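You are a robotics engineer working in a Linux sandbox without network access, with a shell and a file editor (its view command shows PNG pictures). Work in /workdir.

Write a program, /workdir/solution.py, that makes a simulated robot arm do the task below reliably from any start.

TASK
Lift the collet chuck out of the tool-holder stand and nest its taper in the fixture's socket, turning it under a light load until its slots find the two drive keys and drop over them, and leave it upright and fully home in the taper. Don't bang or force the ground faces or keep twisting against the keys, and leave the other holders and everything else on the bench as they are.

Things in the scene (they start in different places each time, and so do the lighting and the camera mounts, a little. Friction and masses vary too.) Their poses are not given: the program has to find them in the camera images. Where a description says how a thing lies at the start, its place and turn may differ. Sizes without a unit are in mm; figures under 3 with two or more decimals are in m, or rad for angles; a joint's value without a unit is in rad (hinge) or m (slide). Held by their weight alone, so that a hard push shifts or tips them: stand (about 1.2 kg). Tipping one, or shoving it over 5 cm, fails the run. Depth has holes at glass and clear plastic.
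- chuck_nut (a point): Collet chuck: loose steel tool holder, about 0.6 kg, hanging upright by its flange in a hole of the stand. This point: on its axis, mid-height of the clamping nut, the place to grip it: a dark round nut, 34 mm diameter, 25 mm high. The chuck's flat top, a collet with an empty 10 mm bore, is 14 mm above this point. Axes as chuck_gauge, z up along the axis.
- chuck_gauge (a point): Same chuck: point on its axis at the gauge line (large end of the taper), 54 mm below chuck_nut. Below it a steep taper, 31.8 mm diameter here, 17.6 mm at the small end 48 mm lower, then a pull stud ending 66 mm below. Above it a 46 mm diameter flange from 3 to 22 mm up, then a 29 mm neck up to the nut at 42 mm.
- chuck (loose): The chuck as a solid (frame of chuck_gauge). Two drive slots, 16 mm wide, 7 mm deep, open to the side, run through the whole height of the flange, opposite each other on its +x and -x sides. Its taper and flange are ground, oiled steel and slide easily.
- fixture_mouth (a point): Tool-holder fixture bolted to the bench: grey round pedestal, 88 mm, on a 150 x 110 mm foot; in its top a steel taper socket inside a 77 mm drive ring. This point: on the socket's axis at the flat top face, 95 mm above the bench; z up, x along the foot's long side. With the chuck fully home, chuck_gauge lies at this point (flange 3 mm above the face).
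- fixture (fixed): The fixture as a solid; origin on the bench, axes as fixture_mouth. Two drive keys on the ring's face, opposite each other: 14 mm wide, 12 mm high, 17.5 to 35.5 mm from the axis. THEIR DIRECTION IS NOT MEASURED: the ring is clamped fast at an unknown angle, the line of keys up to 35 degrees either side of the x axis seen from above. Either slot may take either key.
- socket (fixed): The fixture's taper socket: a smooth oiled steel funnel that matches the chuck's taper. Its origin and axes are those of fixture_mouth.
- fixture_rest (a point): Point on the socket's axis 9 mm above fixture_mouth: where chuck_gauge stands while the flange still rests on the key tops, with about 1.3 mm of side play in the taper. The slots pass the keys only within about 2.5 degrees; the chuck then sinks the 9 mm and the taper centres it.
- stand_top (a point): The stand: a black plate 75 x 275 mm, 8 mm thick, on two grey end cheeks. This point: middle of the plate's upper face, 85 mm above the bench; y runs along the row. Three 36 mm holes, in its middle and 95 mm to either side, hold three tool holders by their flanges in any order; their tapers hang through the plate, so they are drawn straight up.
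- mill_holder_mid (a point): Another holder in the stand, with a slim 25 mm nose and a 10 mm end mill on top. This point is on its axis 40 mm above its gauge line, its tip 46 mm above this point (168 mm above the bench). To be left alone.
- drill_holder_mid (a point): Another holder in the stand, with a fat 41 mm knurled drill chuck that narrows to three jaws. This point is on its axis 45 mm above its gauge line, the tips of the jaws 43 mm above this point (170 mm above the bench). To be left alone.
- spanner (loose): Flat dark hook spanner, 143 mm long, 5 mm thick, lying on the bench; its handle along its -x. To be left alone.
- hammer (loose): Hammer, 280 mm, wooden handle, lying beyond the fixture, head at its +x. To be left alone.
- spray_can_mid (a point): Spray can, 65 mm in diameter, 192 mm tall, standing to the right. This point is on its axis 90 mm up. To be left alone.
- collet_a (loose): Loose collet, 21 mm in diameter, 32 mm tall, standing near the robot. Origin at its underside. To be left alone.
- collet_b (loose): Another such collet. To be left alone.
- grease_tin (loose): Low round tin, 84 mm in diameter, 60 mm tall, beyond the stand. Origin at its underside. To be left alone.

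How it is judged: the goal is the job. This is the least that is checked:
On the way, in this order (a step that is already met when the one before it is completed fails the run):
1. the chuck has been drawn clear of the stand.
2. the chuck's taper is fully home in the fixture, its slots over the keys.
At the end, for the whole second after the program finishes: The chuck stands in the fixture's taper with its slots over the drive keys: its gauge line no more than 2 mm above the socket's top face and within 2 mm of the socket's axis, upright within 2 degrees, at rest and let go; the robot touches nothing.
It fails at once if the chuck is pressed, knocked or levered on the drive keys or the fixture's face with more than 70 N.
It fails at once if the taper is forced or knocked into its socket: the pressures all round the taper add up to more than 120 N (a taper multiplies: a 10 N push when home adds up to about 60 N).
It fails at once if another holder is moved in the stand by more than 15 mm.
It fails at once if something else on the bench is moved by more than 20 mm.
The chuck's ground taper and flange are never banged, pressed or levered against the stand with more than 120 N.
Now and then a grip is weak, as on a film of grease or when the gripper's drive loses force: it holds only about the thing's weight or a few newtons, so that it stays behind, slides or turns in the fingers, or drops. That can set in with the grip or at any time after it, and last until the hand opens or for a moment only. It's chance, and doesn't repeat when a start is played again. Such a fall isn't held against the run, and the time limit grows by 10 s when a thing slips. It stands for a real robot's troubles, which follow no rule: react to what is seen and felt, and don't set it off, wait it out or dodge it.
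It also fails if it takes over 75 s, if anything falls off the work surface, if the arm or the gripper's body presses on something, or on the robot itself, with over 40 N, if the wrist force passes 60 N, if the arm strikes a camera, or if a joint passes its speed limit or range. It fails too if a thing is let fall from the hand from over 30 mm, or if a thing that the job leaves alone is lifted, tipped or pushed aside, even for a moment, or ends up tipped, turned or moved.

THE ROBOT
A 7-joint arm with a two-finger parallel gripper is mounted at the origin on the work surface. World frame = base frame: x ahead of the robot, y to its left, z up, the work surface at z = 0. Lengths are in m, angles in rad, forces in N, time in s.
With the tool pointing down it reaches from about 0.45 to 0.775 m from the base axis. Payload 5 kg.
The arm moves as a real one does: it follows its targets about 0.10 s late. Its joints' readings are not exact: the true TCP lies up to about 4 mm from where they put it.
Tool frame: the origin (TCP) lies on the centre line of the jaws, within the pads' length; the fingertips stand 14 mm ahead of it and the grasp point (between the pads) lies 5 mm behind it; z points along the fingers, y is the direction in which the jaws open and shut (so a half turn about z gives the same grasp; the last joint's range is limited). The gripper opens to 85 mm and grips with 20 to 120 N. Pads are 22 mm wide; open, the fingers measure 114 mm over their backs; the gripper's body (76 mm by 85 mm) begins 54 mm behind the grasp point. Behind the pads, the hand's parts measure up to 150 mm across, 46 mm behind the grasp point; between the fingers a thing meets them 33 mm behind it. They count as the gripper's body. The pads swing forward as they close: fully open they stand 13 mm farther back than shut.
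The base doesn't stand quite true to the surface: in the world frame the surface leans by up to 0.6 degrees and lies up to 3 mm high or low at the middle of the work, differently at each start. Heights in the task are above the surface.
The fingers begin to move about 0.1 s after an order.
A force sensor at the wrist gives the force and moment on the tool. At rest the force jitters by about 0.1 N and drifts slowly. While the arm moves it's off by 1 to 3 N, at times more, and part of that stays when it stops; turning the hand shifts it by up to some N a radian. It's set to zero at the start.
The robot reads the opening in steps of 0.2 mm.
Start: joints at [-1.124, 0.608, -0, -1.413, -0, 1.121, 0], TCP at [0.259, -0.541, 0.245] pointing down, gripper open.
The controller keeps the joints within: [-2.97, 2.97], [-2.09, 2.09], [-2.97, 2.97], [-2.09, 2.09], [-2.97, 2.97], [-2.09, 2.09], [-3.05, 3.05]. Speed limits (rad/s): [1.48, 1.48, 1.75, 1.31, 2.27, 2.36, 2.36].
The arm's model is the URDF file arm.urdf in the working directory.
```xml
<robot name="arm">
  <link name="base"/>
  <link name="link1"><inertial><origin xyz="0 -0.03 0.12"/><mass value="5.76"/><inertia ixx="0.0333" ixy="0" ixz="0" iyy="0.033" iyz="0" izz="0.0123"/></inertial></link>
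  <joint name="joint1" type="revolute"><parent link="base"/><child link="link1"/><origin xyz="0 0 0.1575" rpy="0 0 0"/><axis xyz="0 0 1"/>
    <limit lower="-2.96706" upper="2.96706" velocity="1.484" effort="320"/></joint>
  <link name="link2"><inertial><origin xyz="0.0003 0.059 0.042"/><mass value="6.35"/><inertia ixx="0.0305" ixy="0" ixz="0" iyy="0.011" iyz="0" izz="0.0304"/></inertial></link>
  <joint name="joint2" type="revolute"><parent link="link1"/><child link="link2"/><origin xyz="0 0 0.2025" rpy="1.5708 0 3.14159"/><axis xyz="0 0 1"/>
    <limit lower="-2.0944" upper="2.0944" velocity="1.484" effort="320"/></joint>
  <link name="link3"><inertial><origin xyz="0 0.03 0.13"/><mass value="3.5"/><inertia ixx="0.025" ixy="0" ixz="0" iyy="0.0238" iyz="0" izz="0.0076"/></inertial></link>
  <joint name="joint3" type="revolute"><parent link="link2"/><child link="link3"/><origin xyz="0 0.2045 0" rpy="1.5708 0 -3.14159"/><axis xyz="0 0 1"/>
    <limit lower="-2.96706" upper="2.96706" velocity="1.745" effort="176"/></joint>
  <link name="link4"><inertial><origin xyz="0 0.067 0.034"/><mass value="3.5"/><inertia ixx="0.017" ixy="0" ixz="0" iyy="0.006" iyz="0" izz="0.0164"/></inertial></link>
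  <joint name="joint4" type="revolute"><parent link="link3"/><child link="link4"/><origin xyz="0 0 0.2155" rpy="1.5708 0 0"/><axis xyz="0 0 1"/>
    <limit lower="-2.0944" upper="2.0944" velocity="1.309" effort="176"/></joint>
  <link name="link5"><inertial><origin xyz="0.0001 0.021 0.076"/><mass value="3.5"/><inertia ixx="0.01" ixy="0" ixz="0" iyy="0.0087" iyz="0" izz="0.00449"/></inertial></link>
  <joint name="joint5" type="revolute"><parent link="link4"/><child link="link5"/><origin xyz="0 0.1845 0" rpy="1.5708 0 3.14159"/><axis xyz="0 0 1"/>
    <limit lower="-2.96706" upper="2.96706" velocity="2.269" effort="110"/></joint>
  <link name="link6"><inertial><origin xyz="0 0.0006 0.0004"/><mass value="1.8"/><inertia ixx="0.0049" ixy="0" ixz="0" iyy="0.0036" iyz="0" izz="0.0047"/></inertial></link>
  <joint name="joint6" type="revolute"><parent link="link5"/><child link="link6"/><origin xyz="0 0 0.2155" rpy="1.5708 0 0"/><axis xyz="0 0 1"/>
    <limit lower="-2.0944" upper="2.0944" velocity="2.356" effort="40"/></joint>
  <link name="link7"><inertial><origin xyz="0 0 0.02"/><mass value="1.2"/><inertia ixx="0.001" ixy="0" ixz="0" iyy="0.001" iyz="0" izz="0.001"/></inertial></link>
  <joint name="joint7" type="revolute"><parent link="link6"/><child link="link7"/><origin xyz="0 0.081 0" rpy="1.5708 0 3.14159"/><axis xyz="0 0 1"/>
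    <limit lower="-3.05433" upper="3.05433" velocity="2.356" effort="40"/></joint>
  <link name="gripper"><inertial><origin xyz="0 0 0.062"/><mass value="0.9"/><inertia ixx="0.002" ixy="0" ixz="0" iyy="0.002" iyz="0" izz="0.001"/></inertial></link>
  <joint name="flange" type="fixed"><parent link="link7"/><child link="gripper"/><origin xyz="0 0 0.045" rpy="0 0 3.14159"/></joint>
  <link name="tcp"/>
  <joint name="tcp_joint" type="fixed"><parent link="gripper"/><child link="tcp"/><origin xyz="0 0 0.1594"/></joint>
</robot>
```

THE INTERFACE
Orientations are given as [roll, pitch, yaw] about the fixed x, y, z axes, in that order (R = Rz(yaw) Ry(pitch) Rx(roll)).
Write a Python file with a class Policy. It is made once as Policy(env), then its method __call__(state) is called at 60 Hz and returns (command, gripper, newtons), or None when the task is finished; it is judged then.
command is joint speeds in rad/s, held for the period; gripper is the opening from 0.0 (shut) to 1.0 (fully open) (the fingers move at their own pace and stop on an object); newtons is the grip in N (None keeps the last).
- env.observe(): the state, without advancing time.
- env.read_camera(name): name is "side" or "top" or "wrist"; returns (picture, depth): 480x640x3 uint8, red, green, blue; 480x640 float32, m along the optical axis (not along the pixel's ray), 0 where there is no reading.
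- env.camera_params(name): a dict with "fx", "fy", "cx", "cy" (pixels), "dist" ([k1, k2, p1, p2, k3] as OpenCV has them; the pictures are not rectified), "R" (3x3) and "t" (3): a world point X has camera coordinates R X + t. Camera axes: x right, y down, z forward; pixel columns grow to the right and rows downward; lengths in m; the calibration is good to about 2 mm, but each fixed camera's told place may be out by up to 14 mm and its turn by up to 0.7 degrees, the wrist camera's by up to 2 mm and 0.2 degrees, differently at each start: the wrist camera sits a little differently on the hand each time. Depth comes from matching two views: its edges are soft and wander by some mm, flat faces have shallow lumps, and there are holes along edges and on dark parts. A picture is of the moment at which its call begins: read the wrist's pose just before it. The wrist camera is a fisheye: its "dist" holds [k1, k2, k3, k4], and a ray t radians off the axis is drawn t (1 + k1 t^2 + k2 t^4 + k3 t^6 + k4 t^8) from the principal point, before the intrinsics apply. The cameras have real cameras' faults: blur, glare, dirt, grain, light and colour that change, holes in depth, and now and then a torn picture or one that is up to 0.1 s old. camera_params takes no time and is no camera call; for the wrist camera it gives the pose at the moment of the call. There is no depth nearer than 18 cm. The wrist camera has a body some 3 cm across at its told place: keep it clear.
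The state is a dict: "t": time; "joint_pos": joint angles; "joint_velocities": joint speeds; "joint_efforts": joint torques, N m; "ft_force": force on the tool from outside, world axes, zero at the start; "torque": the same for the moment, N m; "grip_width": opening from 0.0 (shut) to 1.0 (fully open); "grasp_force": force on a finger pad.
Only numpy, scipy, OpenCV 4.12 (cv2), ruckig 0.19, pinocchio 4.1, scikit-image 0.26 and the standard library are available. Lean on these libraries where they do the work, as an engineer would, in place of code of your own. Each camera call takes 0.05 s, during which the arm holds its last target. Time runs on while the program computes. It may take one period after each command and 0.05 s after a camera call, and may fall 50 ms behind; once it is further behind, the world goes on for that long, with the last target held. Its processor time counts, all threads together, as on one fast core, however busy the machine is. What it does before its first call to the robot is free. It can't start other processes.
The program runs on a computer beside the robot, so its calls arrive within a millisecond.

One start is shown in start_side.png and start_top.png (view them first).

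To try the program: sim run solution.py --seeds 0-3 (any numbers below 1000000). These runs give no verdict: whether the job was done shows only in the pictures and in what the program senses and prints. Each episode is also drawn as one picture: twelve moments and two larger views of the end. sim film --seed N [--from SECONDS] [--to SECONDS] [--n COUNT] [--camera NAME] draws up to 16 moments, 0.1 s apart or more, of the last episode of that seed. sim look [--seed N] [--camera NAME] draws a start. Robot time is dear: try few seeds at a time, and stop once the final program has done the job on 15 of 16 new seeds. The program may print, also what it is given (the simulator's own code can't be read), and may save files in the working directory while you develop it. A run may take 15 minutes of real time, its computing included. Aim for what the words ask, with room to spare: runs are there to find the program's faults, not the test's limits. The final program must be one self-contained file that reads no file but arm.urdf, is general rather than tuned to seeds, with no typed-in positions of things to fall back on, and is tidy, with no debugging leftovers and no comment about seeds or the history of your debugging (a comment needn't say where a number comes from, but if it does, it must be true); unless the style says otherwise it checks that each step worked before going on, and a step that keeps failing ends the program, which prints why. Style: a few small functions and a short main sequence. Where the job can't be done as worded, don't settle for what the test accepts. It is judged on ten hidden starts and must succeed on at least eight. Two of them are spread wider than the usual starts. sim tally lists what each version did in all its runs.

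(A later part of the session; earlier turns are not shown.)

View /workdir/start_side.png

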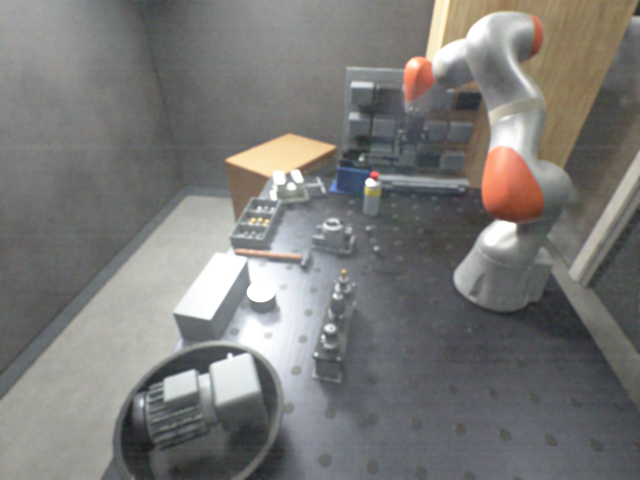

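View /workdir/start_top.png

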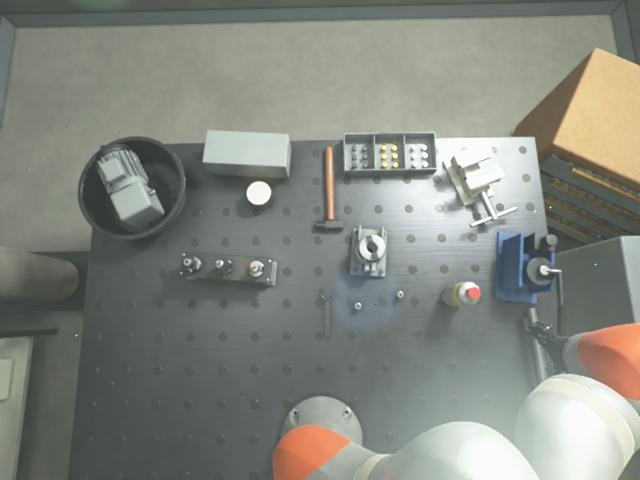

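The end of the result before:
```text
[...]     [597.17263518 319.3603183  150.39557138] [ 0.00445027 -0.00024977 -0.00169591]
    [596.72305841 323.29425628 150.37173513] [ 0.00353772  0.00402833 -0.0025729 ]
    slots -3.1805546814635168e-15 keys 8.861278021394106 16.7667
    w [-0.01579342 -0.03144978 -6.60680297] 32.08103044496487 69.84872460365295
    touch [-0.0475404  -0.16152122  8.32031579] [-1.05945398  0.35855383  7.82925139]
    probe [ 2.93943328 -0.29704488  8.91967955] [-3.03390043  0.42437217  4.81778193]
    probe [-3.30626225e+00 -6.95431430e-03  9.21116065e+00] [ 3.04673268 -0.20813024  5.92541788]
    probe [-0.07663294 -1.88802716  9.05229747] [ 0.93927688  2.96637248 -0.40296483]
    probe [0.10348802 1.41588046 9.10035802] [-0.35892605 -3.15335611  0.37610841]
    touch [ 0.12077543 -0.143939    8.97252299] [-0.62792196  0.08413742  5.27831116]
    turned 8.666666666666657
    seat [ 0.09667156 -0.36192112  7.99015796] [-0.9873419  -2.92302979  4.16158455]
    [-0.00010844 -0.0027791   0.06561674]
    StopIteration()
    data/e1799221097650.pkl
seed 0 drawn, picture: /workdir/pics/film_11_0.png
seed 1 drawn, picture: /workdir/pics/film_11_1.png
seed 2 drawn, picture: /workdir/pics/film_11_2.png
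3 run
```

```bash
cd /workdir; cat > plot.py <<'E'
import pickle,sys,cv2,numpy as np,pinocchio as pin
m=pin.buildModelFromUrdf('arm.urdf');da=m.createData()
def fk(q): pin.framesForwardKinematics(m,da,q);return da.oMf[m.getFrameId('tcp')].translation.copy()
def plot(LOG,t0,t1,out='m.png'):
    L=[l for l in LOG if t0<=l[1]['t']<=t1]; t=np.array([l[1]['t'] for l in L]);W=1700
    P=np.array([fk(l[1]['joint_pos']) for l in L]);C=np.array([l[2] for l in L])
    pan=[('F',np.array([l[1]['ft_force'] for l in L])),('M',np.array([l[1]['torque'] for l in L])),('xyz-end mm',np.clip((P-P[np.argmin(P[:,2]+(t<t[len(t)//2]))])*1000,-4,20)),('yaw',np.degrees(C[:,3:4])),('w,gf',np.array([[l[1]['grip_width']*85,l[1]['grasp_force']] for l in L]))]
    ims=[]
    for name,Y in pan:
        h=300 if Y.shape[1]==3 else 130
        im=np.full((h,W,3),255,np.uint8);lo,hi=Y.min()-1e-6,Y.max()+1e-6;X=(t-t[0])/(t[-1]-t[0])*(W-70)+60
        for v in np.linspace(lo,hi,7 if h>200 else 3):
            y=int(h-10-(v-lo)/(hi-lo)*(h-20));cv2.line(im,(60,y),(W,y),(220,)*3);cv2.putText(im,f'{v:.2f}',(0,y+4),0,.45,(0,0,0))
        for s in range(int(t[0])+1,int(t[-1])+1):
            x=int(np.interp(s,t,X));cv2.line(im,(x,0),(x,h),(235,)*3);cv2.putText(im,str(s),(x,h-2),0,.4,(0,0,0))
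        for k in range(Y.shape[1]): cv2.polylines(im,[np.c_[X,h-10-(Y[:,k]-lo)/(hi-lo)*(h-20)].astype(np.int32)],False,[(0,0,255),(0,160,0),(255,0,0)][k])
        for i in range(1,len(L)):
            if L[i][0]!=L[i-1][0] and name=='F': cv2.putText(im,L[i][0],(int(X[i]),12+i%3*12),0,.45,(0,0,0))
        cv2.putText(im,name,(70,25),0,.6,(0,0,0));ims.append(im)
    cv2.imwrite(out,np.vstack(ims))
if __name__=='__main__':
    REC,LOG=pickle.load(open(sys.argv[1],'rb'))[:2];plot(LOG,float(sys.argv[2]),float(sys.argv[3]),*sys.argv[4:])
E
python3 plot.py data/e1799221102026.pkl 18 51;python3 plot.py data/e1799221097650.pkl 18 51 m2.png
python3 - <<'E'
import pickle,glob,cv2,numpy as np
R=[]
for f in ['data/e1799221102026.pkl','data/e1799221104672.pkl','data/e1799221097650.pkl']:
    REC,_=pickle.load(open(f,'rb'))
    R.append(np.hstack([r[2][140:380,200:440,::-1] for r in REC if r[0] in 'CE']+[np.zeros((240,720,3),np.uint8)]))
    R.append(np.hstack([r[2][200:440,200:440,::-1] for r in REC if r[0]=='G']))
cv2.imwrite('m3.png',np.vstack(R))
E
```

View /workdir/m.png

View /workdir/m2.png

View /workdir/m3.png

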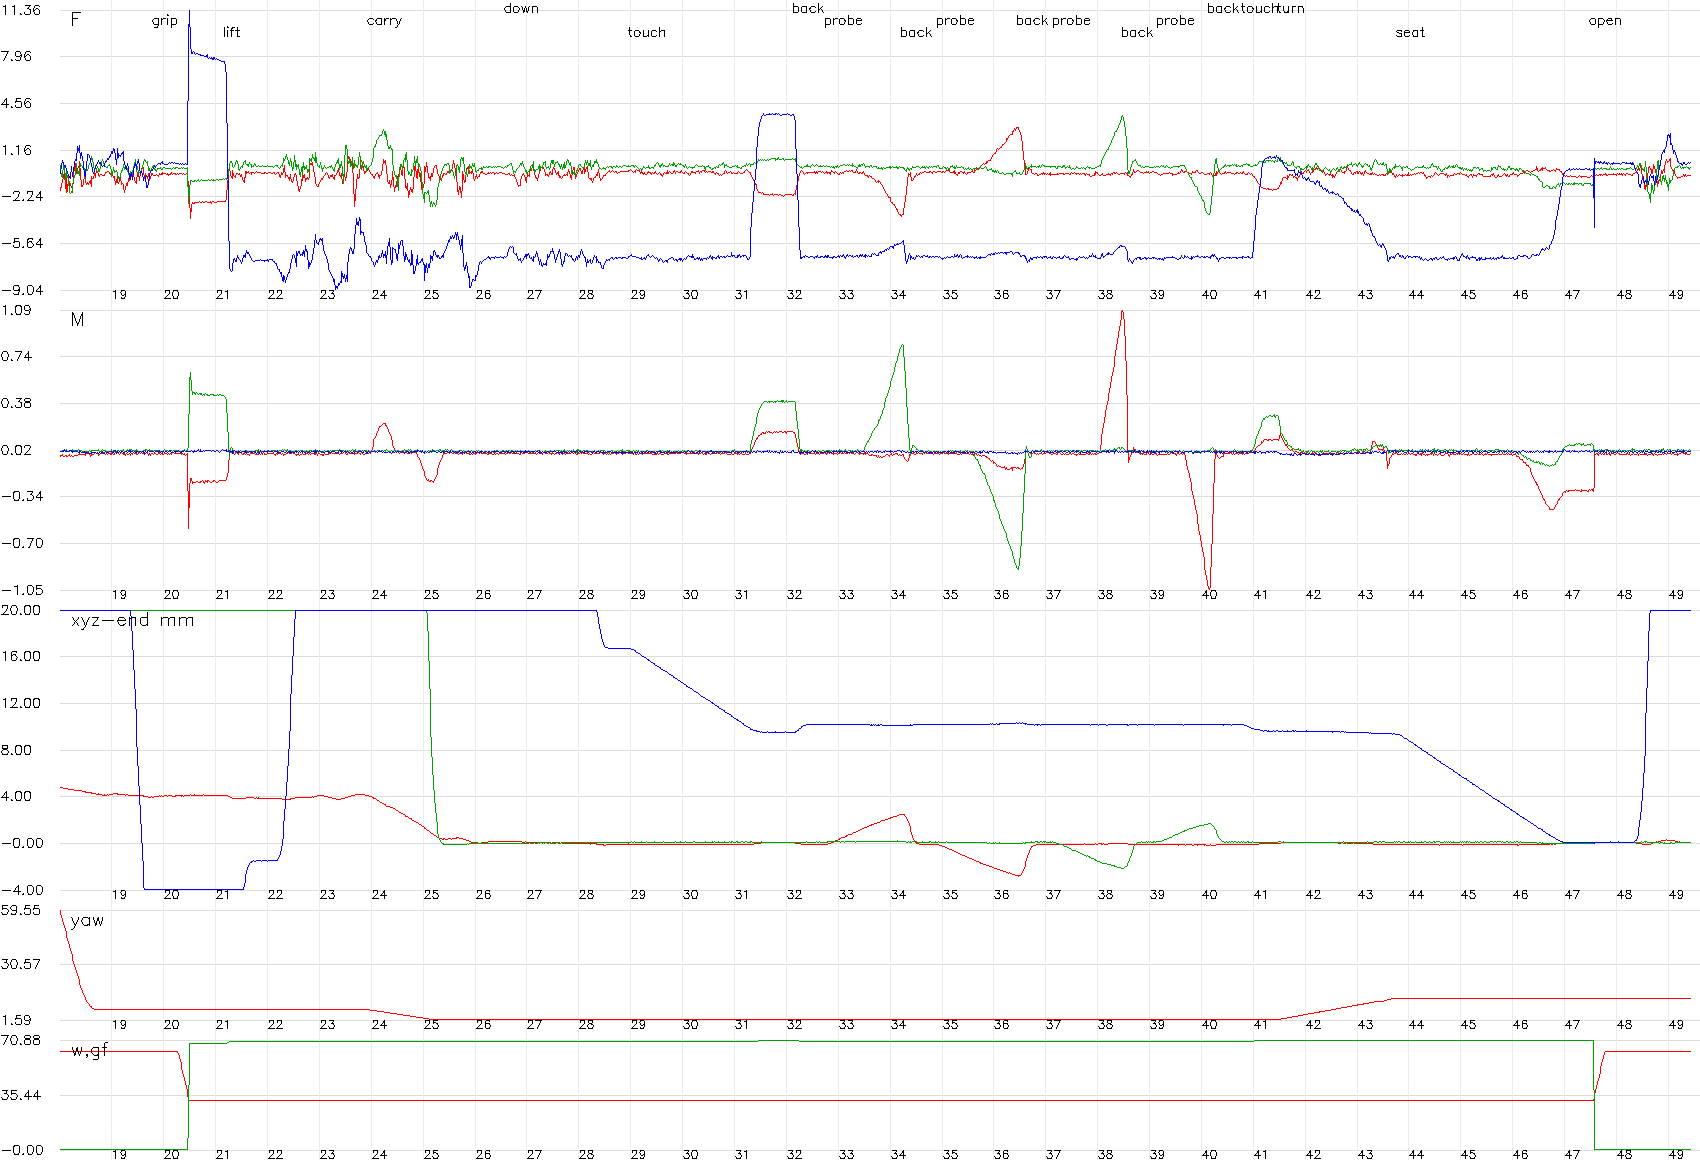

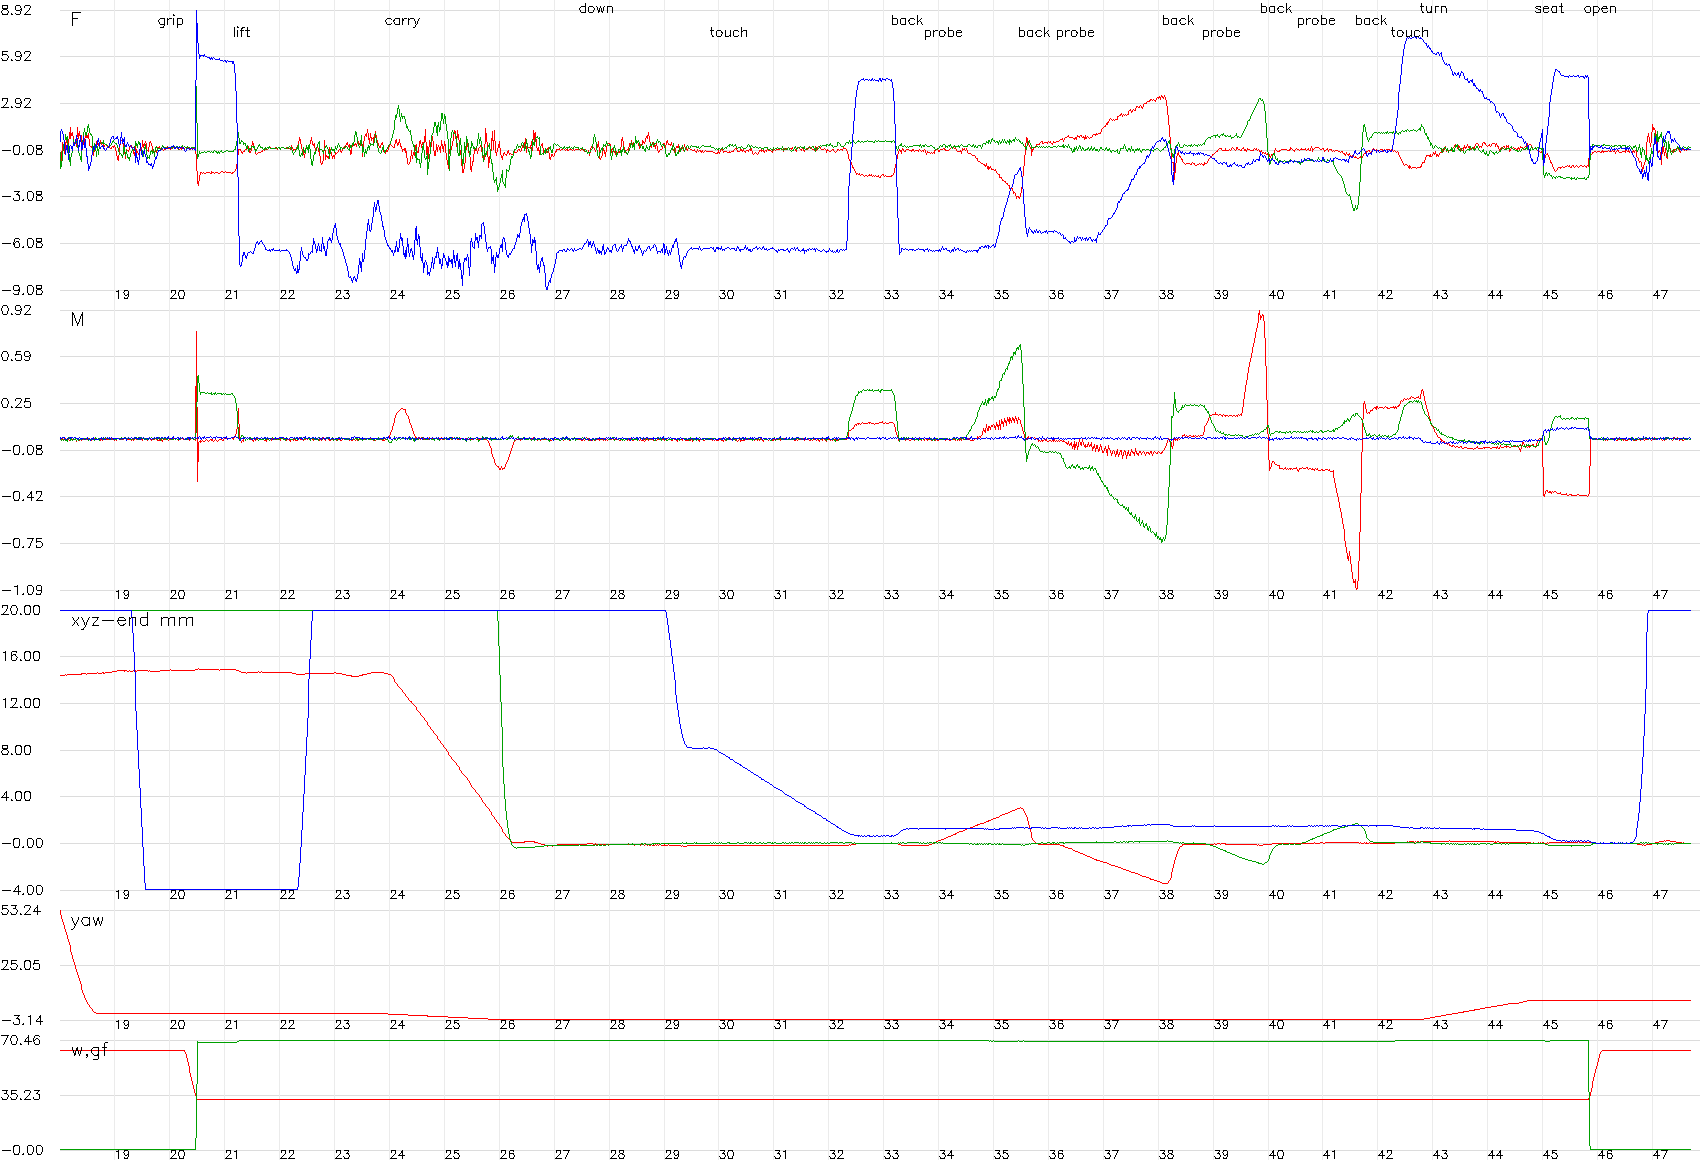

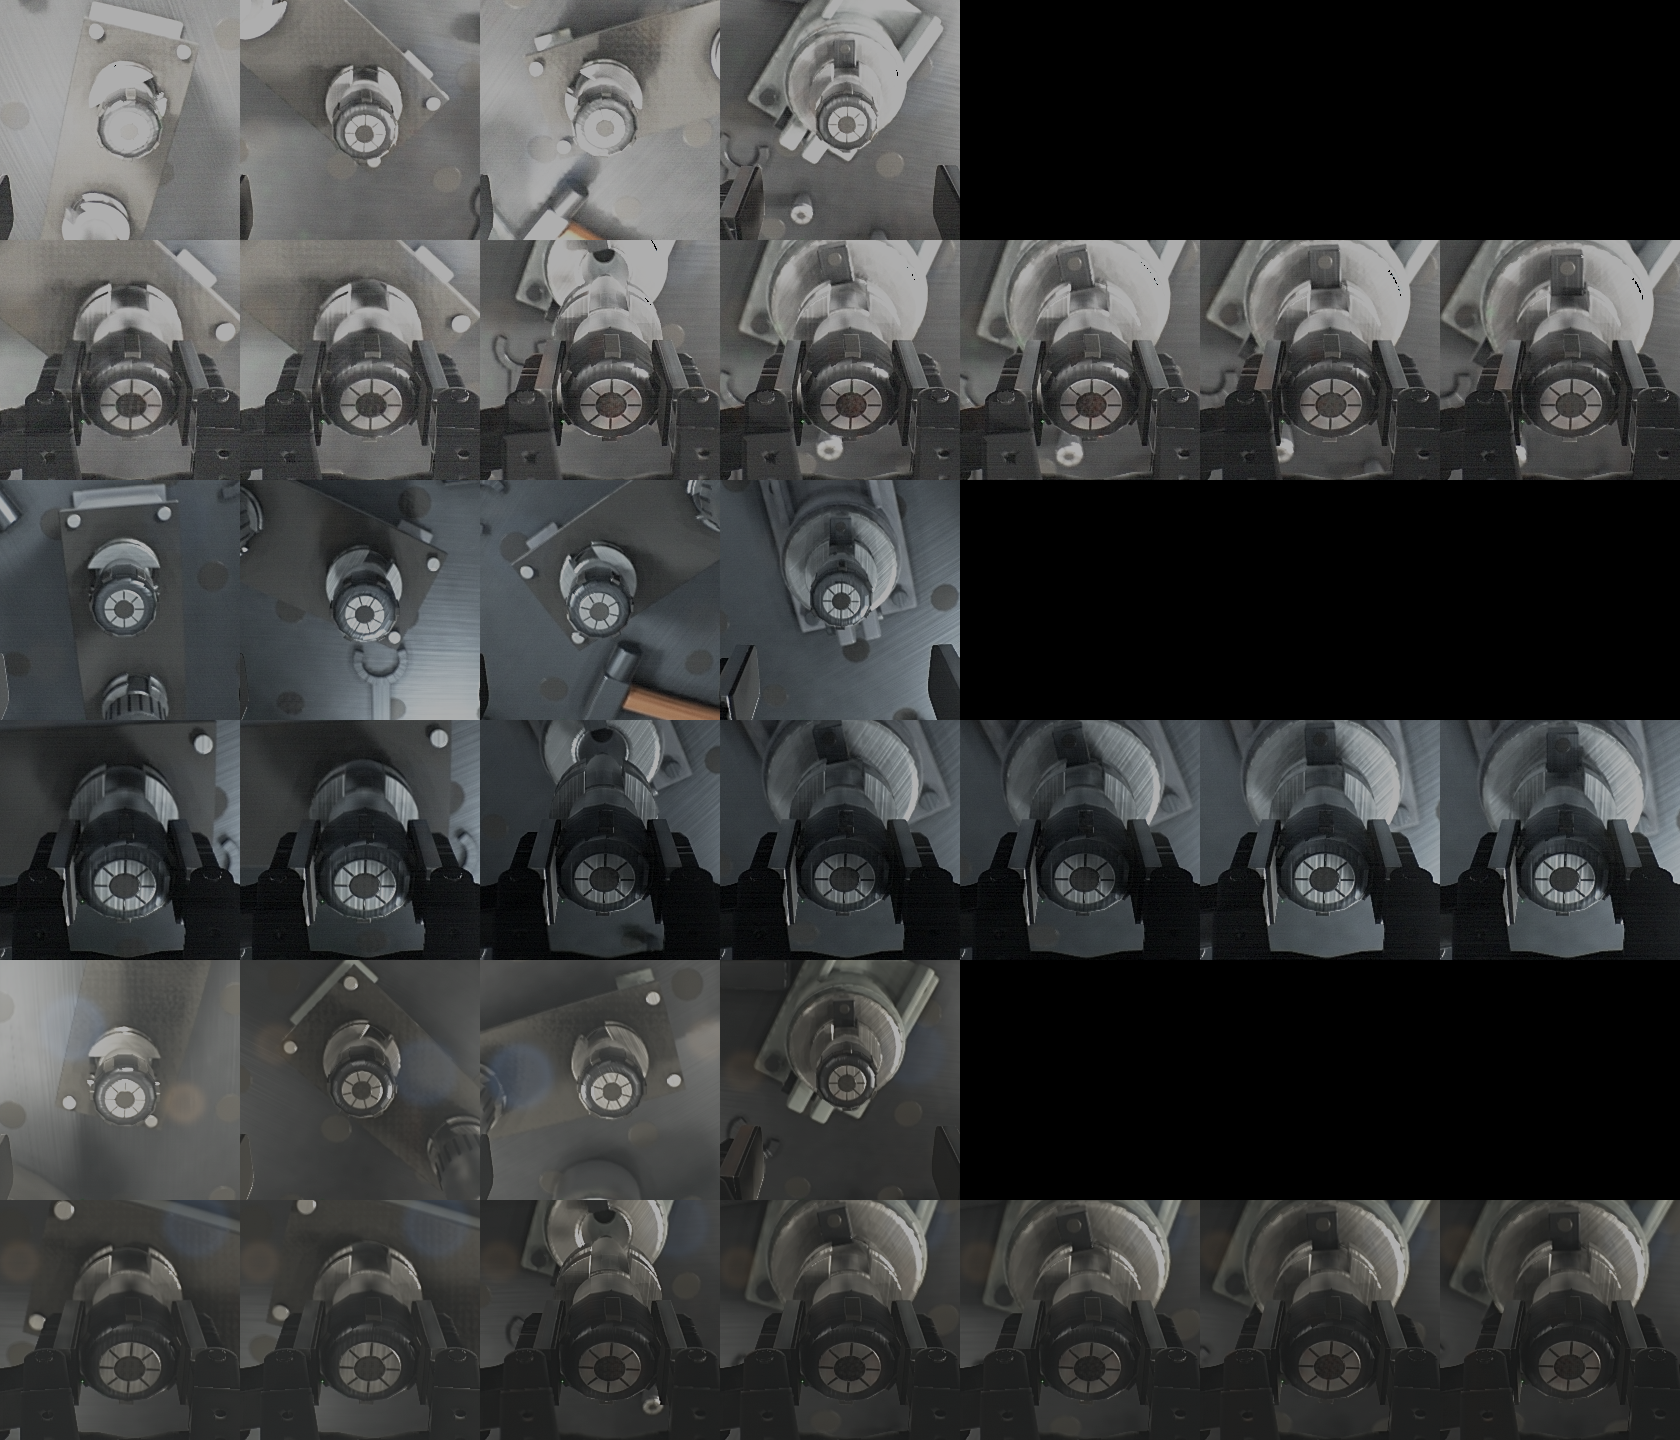

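```bash
cd /workdir; python3 plot.py data/e1799221104672.pkl 19 34
```

View /workdir/m.png

View /workdir/pics/film_11_1.png

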